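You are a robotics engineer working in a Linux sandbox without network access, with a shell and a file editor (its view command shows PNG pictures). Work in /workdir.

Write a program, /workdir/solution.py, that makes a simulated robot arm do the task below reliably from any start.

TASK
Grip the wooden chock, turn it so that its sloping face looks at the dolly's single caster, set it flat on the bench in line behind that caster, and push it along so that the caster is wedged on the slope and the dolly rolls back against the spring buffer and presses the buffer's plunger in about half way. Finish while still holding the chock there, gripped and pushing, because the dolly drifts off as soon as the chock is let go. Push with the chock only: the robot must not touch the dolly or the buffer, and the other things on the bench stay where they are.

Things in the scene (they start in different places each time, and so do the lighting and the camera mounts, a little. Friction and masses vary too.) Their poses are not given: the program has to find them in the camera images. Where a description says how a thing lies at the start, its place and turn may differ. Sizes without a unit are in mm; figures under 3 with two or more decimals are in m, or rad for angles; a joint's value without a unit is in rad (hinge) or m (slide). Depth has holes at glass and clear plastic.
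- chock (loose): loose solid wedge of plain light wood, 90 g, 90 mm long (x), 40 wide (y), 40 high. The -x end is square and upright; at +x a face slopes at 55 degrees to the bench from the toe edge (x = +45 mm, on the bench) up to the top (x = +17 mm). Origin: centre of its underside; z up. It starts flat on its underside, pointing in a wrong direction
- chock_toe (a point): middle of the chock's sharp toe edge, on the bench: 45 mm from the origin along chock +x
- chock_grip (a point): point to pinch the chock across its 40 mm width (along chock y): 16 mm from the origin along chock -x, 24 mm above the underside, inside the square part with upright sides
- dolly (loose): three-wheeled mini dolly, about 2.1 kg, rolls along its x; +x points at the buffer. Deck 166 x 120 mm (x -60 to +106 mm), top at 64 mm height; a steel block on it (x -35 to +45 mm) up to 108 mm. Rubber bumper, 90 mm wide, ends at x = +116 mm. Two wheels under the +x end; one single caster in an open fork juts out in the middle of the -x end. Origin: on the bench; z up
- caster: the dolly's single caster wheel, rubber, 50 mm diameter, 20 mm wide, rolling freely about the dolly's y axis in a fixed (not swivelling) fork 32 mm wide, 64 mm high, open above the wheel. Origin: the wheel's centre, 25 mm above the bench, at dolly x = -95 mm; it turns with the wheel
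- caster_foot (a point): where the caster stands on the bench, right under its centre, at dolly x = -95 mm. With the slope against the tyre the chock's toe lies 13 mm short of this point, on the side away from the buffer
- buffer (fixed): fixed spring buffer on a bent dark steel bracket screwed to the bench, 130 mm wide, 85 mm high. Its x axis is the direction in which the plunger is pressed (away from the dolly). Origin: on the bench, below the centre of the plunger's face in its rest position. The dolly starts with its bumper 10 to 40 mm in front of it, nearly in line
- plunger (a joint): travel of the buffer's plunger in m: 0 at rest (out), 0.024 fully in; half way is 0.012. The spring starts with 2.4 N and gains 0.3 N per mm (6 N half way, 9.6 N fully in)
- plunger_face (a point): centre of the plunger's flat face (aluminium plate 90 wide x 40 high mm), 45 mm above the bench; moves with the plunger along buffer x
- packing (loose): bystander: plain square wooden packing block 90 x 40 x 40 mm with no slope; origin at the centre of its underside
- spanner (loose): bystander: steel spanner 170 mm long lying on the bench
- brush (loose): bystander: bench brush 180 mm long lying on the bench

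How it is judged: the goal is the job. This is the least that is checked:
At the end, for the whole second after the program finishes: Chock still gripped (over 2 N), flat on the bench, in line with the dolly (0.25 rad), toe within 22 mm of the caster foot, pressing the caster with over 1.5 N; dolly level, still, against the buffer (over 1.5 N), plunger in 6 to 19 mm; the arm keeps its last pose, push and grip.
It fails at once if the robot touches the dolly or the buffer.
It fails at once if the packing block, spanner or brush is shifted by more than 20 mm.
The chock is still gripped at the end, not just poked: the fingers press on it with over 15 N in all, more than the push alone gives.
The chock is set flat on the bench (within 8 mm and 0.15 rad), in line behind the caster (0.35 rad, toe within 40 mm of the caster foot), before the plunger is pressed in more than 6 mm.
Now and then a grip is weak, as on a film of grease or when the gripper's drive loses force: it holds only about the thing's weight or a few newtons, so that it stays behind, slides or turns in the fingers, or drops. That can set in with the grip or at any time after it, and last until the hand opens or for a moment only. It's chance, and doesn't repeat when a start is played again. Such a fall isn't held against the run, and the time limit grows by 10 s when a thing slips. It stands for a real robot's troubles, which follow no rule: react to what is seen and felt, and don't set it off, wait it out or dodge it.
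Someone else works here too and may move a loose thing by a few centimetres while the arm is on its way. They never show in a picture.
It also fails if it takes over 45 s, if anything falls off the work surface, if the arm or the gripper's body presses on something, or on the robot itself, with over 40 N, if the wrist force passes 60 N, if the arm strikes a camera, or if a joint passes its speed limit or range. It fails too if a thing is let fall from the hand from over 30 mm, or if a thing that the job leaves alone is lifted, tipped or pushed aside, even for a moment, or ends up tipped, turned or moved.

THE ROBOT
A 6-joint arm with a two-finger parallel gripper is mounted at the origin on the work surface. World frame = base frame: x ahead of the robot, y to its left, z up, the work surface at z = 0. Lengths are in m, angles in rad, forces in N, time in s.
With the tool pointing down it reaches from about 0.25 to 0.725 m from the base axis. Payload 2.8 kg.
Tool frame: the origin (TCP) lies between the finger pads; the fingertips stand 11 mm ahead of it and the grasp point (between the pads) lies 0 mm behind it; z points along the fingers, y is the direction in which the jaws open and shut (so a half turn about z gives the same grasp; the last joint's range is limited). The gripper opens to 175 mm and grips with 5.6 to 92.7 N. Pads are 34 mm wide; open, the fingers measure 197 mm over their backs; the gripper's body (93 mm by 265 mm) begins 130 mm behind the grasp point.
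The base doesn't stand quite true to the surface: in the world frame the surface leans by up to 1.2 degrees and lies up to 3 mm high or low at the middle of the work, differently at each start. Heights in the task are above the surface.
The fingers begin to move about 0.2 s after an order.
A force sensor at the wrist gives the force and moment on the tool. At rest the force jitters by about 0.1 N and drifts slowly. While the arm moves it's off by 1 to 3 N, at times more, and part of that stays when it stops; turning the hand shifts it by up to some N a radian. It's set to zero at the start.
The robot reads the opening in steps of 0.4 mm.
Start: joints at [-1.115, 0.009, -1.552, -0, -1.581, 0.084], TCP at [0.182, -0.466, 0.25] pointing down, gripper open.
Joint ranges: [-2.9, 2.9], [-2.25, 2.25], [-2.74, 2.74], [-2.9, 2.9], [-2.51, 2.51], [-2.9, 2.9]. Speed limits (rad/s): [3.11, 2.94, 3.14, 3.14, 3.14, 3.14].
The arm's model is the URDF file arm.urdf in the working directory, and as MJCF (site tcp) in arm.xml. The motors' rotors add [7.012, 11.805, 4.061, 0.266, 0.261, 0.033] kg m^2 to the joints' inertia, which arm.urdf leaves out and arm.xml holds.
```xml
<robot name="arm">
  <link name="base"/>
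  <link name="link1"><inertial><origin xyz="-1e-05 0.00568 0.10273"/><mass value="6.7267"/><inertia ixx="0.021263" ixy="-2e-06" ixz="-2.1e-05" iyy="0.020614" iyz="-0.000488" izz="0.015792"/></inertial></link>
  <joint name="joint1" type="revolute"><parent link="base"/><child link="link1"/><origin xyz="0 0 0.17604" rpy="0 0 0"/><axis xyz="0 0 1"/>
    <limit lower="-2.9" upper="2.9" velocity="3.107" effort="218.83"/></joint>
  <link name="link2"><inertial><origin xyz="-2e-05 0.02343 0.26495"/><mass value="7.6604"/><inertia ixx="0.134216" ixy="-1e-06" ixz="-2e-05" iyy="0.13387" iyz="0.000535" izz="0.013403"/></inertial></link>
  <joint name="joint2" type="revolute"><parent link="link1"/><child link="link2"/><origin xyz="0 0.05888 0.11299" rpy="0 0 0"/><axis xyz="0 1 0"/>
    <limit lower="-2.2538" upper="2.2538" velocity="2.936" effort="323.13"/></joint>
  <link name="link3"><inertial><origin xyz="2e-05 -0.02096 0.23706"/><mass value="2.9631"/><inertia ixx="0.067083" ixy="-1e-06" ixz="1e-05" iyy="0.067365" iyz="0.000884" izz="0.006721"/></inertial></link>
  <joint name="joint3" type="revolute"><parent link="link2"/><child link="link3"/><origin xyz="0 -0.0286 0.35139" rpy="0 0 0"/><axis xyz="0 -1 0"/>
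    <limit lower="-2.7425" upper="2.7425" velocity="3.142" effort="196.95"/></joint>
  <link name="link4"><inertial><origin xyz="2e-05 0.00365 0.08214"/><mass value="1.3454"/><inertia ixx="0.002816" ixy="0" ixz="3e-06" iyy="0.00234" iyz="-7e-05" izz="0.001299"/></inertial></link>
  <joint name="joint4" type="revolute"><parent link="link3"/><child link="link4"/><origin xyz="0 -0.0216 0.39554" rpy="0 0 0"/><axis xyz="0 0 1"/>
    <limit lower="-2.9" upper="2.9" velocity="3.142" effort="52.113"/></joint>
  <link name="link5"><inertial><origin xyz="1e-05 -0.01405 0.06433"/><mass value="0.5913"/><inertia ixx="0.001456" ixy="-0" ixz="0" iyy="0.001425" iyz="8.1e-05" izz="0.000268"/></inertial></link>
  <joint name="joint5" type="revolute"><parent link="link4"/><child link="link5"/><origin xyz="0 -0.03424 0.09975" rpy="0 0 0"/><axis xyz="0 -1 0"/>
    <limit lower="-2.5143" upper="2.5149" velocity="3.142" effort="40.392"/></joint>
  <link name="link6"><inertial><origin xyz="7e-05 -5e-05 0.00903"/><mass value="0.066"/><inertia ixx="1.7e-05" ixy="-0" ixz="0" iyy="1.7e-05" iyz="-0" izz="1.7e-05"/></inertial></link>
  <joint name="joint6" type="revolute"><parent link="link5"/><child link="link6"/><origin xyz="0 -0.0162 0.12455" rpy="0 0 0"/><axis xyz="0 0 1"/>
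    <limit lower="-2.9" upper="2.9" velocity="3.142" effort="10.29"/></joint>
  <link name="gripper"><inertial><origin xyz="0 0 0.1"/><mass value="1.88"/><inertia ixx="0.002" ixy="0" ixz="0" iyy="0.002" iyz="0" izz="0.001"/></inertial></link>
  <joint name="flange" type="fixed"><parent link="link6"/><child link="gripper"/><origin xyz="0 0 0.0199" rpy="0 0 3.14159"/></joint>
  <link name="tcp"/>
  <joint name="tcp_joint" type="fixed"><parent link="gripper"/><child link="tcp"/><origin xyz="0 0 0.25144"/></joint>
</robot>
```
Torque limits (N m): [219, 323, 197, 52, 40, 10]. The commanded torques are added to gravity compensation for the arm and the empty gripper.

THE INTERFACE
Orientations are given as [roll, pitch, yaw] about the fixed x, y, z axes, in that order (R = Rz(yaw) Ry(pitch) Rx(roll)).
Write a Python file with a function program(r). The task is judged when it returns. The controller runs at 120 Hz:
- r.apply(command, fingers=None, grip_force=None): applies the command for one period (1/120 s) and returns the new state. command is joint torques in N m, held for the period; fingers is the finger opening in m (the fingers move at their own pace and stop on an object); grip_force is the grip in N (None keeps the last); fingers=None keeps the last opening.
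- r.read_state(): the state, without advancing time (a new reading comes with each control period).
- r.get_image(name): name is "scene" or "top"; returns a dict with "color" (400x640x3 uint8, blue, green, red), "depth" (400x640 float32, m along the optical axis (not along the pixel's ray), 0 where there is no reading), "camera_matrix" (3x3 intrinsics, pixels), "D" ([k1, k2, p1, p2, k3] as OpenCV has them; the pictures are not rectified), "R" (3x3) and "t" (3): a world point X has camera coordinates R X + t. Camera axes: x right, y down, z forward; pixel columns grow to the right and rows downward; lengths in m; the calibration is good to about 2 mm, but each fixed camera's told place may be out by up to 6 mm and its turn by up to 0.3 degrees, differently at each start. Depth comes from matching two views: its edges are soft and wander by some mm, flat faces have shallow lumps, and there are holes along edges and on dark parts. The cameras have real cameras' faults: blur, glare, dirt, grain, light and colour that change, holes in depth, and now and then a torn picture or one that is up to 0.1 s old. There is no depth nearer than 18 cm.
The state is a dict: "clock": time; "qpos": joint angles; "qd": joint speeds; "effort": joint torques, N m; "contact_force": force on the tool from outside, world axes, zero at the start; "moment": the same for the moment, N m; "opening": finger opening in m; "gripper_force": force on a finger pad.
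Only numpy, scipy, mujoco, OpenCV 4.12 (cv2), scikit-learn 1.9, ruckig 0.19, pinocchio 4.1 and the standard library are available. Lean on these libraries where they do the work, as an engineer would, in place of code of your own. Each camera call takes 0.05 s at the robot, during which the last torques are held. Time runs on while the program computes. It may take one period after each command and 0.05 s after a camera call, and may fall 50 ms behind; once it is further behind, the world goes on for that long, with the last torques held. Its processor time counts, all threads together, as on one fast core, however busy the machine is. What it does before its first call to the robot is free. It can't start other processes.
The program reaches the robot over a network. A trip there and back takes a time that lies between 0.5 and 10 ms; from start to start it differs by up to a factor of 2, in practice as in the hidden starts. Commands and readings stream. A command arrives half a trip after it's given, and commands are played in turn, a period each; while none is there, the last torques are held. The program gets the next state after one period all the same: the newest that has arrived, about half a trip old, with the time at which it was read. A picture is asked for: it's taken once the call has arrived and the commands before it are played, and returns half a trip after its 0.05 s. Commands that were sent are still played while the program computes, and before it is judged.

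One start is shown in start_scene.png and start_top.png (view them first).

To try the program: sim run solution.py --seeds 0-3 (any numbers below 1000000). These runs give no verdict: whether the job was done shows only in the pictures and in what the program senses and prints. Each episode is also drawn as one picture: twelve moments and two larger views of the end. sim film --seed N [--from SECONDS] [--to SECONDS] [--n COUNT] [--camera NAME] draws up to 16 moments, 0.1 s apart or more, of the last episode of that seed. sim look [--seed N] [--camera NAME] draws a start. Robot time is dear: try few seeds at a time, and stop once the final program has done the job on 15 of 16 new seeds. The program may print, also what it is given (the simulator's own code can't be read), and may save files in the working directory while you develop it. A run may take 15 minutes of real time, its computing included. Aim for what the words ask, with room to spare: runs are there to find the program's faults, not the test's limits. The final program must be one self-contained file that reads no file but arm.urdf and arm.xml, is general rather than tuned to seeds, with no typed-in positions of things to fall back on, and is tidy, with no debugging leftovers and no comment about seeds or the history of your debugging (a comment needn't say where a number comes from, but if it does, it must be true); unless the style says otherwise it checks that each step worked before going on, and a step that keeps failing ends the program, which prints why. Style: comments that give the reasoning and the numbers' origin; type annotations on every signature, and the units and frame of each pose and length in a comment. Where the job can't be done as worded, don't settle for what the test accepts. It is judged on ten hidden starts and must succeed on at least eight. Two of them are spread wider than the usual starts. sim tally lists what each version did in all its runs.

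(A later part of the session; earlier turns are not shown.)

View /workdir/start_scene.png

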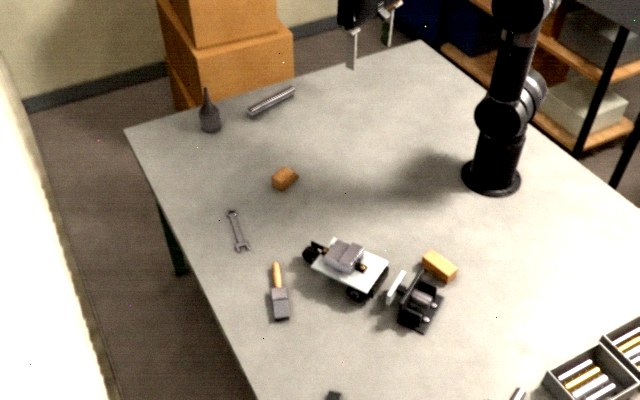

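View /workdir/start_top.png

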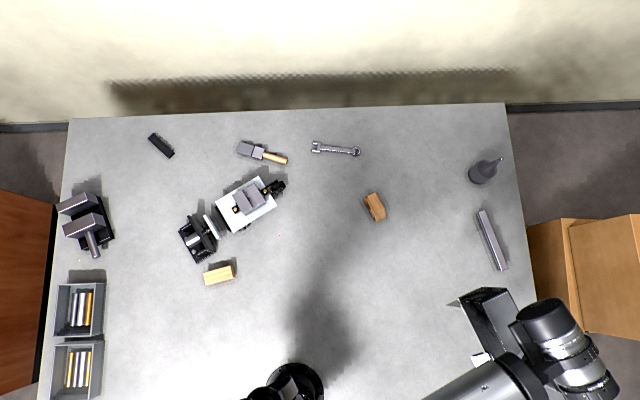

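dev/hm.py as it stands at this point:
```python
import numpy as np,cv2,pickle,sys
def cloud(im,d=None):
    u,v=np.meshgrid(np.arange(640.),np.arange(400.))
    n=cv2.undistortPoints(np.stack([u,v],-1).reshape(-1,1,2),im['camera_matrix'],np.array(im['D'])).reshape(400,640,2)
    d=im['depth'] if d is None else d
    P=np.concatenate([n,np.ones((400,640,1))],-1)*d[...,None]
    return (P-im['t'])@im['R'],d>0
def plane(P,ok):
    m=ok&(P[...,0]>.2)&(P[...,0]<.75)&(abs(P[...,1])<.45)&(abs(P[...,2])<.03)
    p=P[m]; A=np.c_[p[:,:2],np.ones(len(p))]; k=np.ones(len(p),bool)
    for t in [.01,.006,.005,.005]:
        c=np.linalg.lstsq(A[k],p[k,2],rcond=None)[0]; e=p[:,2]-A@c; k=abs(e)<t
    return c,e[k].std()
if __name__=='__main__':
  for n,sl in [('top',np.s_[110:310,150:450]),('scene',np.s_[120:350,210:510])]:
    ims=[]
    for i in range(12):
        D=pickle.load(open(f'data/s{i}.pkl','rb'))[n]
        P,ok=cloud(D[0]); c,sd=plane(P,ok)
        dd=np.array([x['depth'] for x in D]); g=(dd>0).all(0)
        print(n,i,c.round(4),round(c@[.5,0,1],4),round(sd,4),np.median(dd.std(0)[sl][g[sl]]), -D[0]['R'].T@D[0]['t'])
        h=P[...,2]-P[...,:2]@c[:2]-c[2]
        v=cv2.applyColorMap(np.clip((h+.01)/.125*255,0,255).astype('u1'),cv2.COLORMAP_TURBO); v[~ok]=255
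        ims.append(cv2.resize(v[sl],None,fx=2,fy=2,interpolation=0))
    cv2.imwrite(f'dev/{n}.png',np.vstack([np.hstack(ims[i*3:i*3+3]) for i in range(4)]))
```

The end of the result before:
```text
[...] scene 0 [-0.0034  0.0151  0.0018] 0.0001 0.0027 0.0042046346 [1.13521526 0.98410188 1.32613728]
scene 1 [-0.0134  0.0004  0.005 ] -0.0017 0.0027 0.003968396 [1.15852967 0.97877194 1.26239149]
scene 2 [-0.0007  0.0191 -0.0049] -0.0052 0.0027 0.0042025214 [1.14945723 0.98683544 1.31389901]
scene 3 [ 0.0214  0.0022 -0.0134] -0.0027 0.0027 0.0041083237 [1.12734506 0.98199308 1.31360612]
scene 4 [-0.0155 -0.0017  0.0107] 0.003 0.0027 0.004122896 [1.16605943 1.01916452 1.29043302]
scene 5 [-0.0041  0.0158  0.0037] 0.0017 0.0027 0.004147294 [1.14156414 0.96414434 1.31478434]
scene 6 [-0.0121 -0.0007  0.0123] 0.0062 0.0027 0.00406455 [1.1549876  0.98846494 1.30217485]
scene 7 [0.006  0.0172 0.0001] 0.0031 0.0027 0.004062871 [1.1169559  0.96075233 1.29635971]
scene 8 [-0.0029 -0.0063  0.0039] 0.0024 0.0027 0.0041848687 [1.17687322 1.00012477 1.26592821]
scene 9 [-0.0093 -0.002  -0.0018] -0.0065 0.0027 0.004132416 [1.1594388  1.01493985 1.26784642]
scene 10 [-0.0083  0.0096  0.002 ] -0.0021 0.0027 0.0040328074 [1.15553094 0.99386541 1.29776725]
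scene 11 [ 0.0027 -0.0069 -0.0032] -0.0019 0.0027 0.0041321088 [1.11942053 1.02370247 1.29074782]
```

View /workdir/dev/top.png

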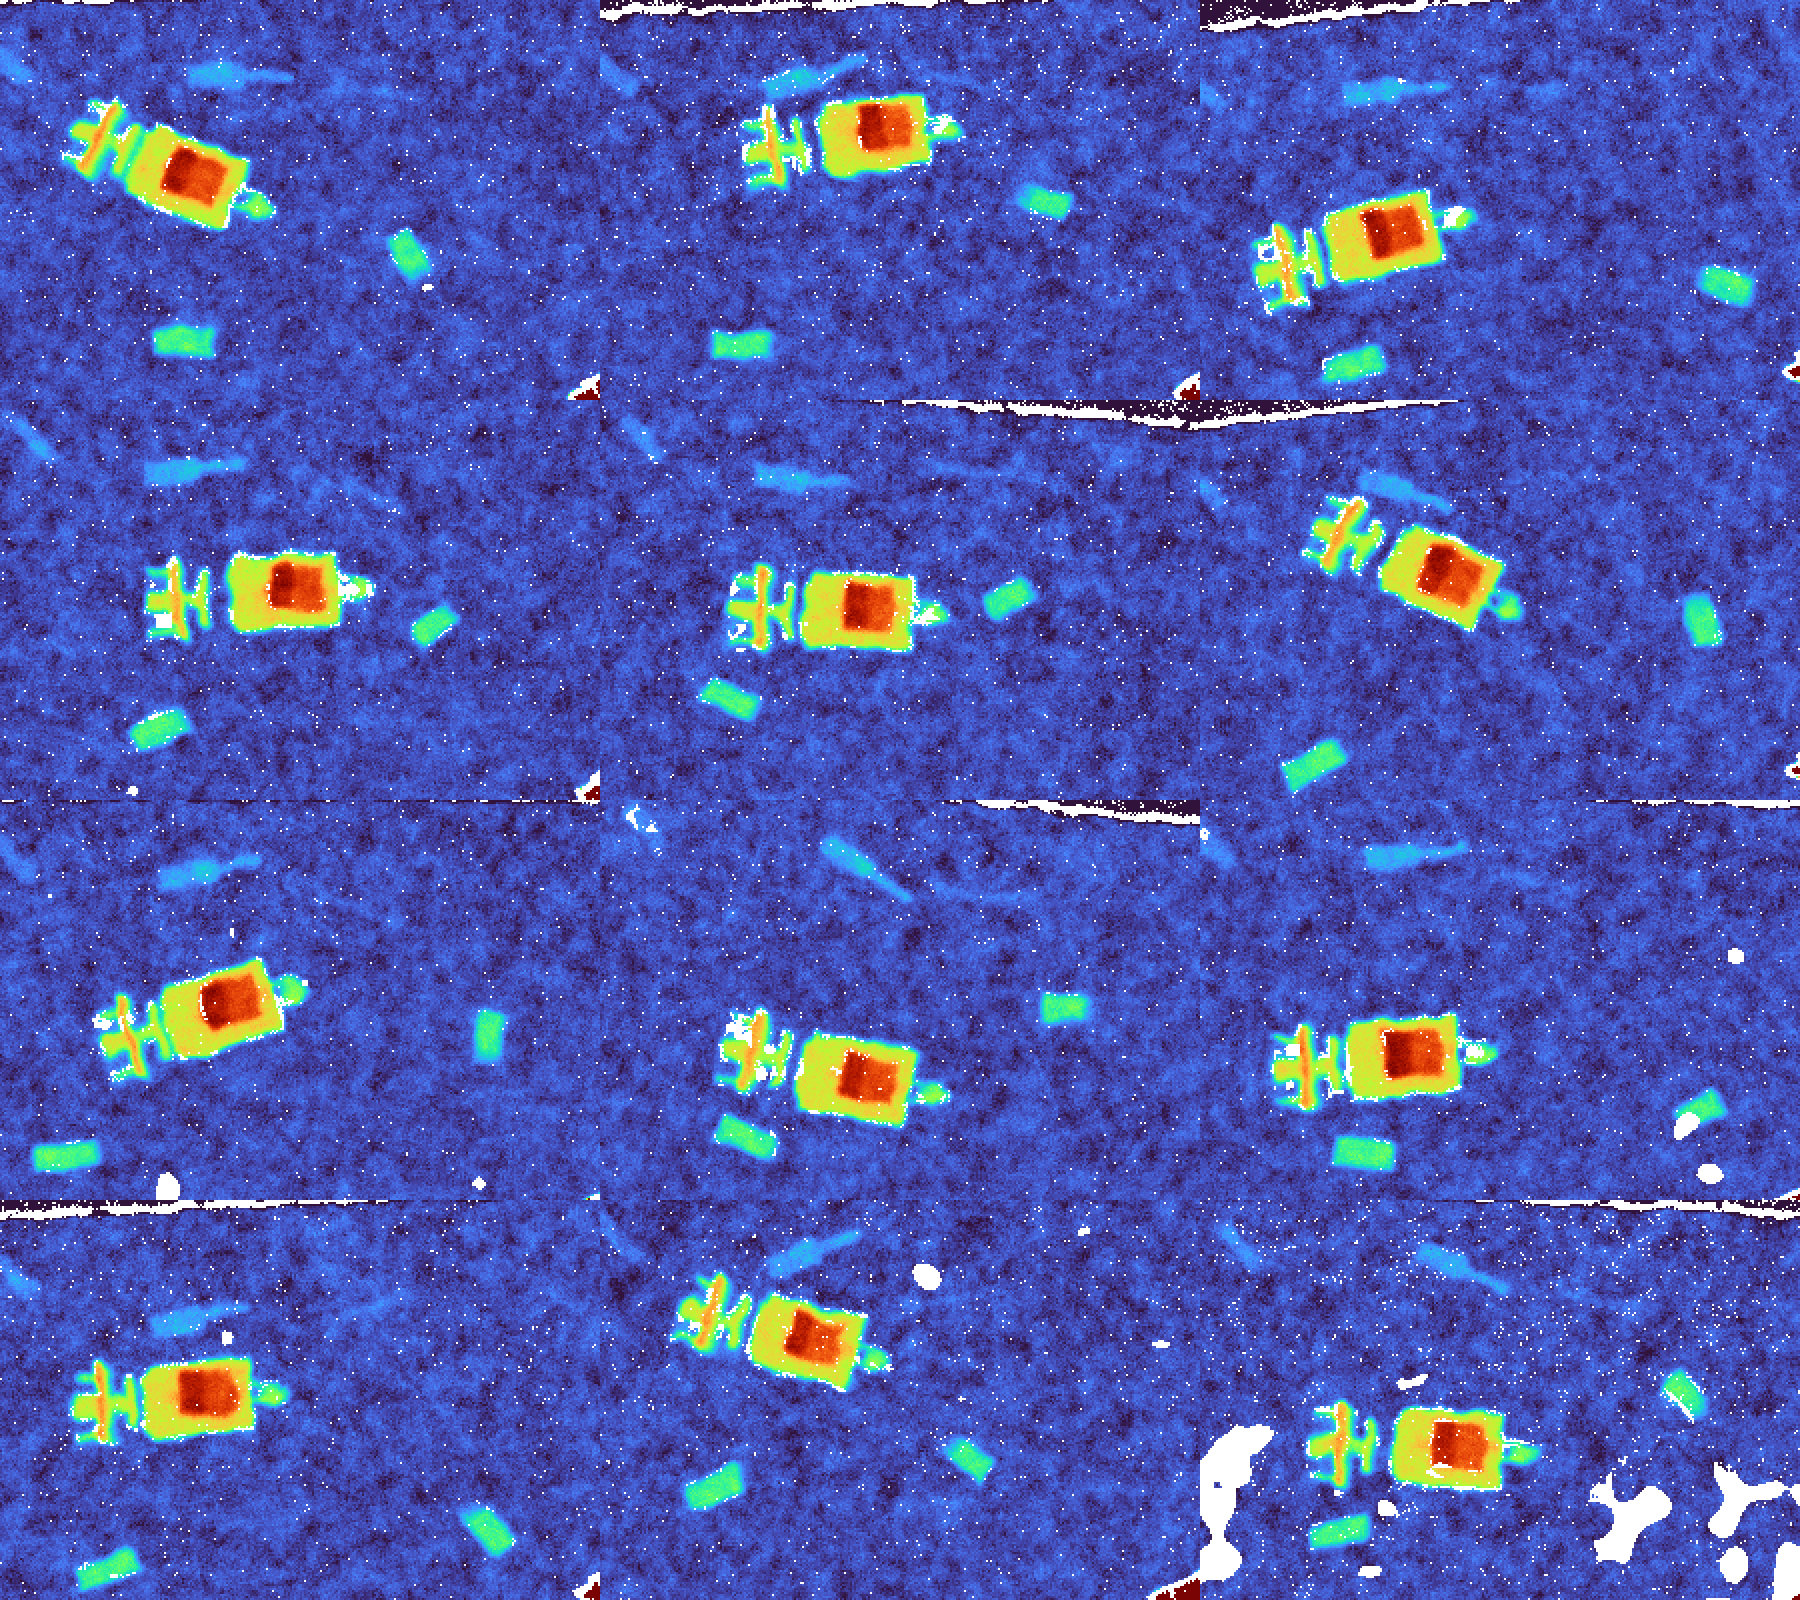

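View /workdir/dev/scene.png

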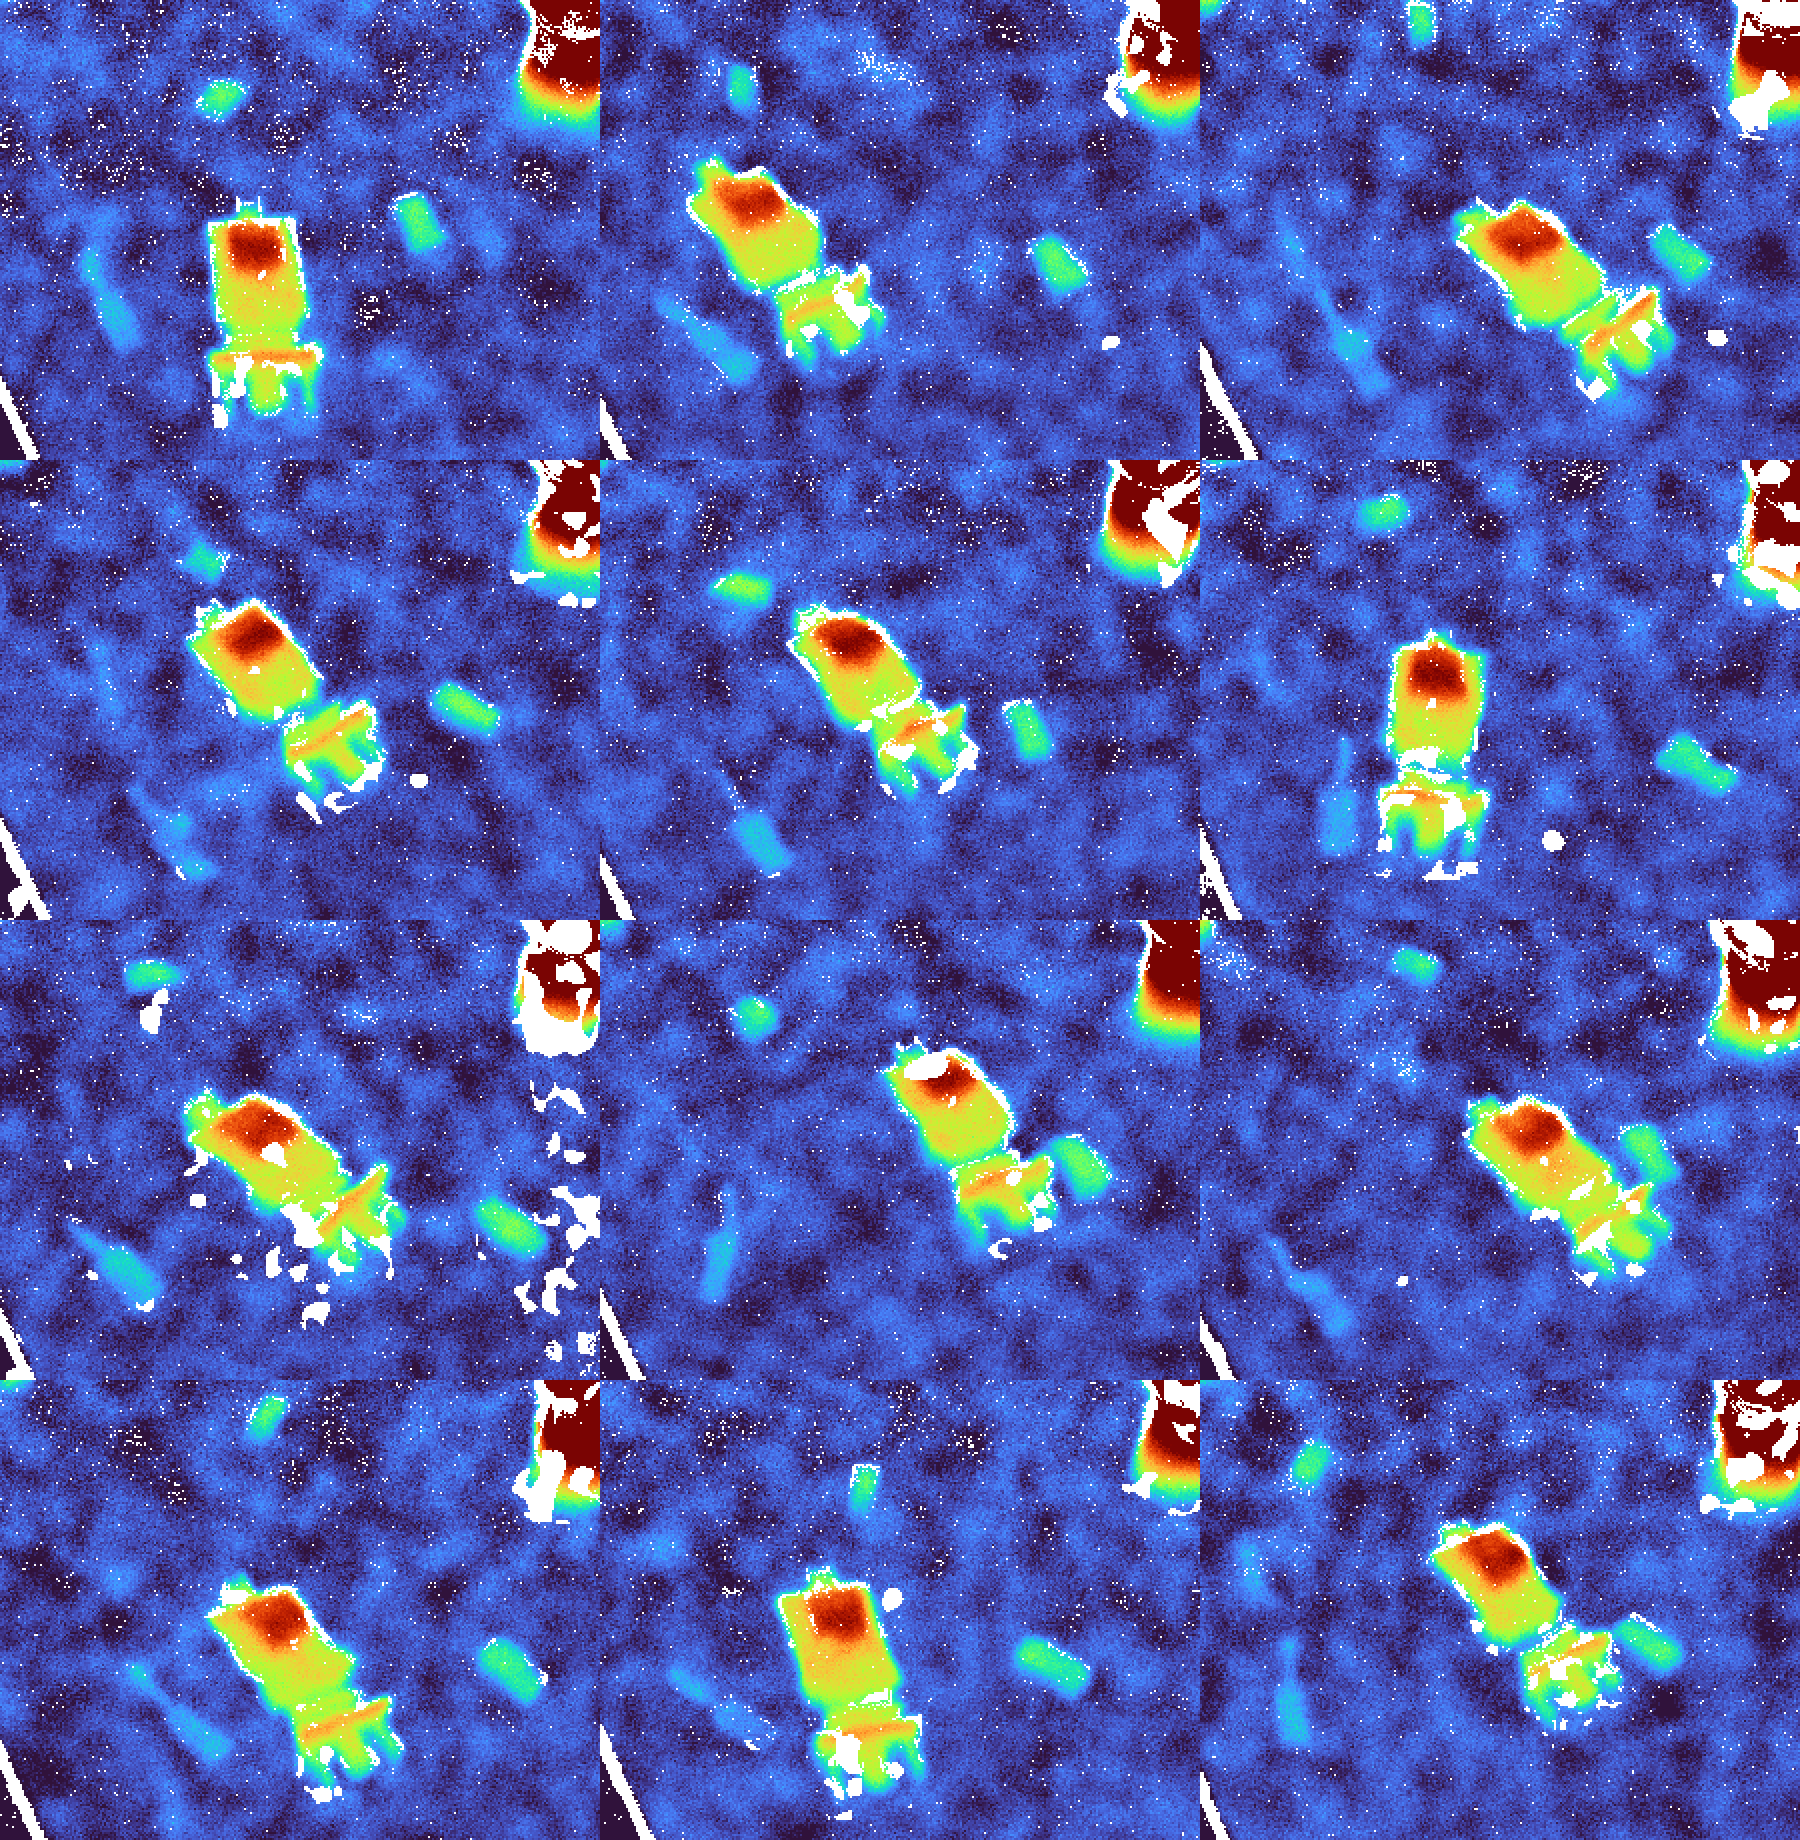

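```bash
cd /workdir; cat > dev/zoom.py <<'E'
import sys; sys.path.insert(0,'dev')
from hm import *
from scipy import ndimage as ni
rows=[];rows2=[]
for i in range(12):
    DD=pickle.load(open(f'data/s{i}.pkl','rb'))
    row=[]
    for n in ['top','scene']:
        D=DD[n]
        dd=np.array([x['depth'] for x in D]); d=dd.sum(0)/np.maximum((dd>0).sum(0),1)
        P,ok=cloud(D[0],d); c,sd=plane(P,ok); h=P[...,2]-P[...,:2]@c[:2]-c[2]
        print(n,sd)
        col=np.mean([x['color'] for x in D],0).astype('u1')
        if n=='top':
            m=ok&(h>.025)&(h<.05)&(P[...,1]<-.1)&(P[...,1]>-.45)&(P[...,0]>.3)&(P[...,0]<.75)
            m=ni.binary_opening(m,iterations=2);l,k=ni.label(m); j=np.argmax(np.bincount(l[l>0])); X=P[l==j].mean(0)
            m=ok&(h>.095)&(h<.12)&(abs(P[...,1])<.4)&(P[...,0]>.3)&(P[...,0]<.75); Y=np.median(P[m],0); print(X,Y)
        def px(X):
            x=D[0]['camera_matrix']@(D[0]['R']@X+D[0]['t']); return (x[:2]/x[2]).astype(int)
        u,v=px(X); sl=np.s_[v-25:v+25,u-25:u+25]
        vv=cv2.applyColorMap(np.clip((h+.005)/.055*255,0,255).astype('u1'),cv2.COLORMAP_TURBO); vv[~ok]=255
        row+=[cv2.resize(a[sl],None,fx=5,fy=5,interpolation=0) for a in (vv,col)]
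        u,v=px(Y); sl=np.s_[v-45:v+55,u-90:u+50] if n=='top' else np.s_[v-30:v+110,u-50:u+90]
        vv=cv2.applyColorMap(np.clip((h+.005)/.12*255,0,255).astype('u1'),cv2.COLORMAP_TURBO); vv[~ok]=255
        if i in(3,4,10) :rows2.append(np.hstack([cv2.resize(a[sl],None,fx=6,fy=6,interpolation=cv2.INTER_CUBIC) for a in (vv,col)])) if (n=='top' or i==3) else None
    rows.append(np.hstack(row))
cv2.imwrite('dev/a.png',np.hstack([np.vstack(rows[:6]),np.vstack(rows[6:])]))
cv2.imwrite('dev/b.png',np.vstack(rows2))
E
python dev/zoom.py
```

View /workdir/dev/a.png

View /workdir/dev/b.png

View /workdir/pics/film_12_3.png

```text
top 0.0019594906463819253
[ 0.48055829 -0.23137032  0.04172535] [0.6117836  0.11421361 0.11447497]
scene 0.0026195715093211224
top 0.001975695809660268
[ 0.55670863 -0.28789944  0.03755935] [ 0.67363945 -0.00874941  0.10639731]
scene 0.0025297178240952026
top 0.002016126600796889
[ 0.40091116 -0.4087628   0.03496684] [0.53633135 0.12138365 0.10964585]
scene 0.0024837542043325963
top 0.0020168842803051966
[ 0.51053901 -0.25133117  0.0370417 ] [ 0.5557134  -0.01787907  0.10451023]
scene 0.0025507392568808805
top 0.002048457362334418
[ 0.58742499 -0.22127799  0.03218773] [0.54124263 0.01751719 0.10135138]
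scene 0.0024913640678747334
top 0.0020153282362901917
[ 0.49417553 -0.37951565  0.02778248] [0.60995337 0.02739565 0.10319495]
scene 0.0024998724228414318
top 0.0019329602488490233
[ 0.52423221 -0.37086654  0.03978395] [0.55377608 0.05729222 0.10854019]
scene 0.002519870750406728
top 0.002021885961211308
[ 0.57756067 -0.30602944  0.03519858] [0.42347813 0.00420329 0.10327592]
scene 0.002471988180248493
top 0.001975469595609779
[ 0.3970982  -0.39330497  0.03880345] [0.46786693 0.07767701 0.10760619]
scene 0.002474344294056847
top 0.002070507949171951
[ 0.35554785 -0.3474258   0.03810484] [0.58861323 0.10465905 0.09657438]
scene 0.0025653837872585358
top 0.0020312757808531997
[ 0.45324482 -0.18219104  0.04233086] [0.63704142 0.09092735 0.11099816]
scene 0.0025377969384261017
top 0.002101007787996552
[ 0.58935535 -0.34141465  0.04358983] [0.47371994 0.03535177 0.10896552]
scene 0.0025326363757373926
```

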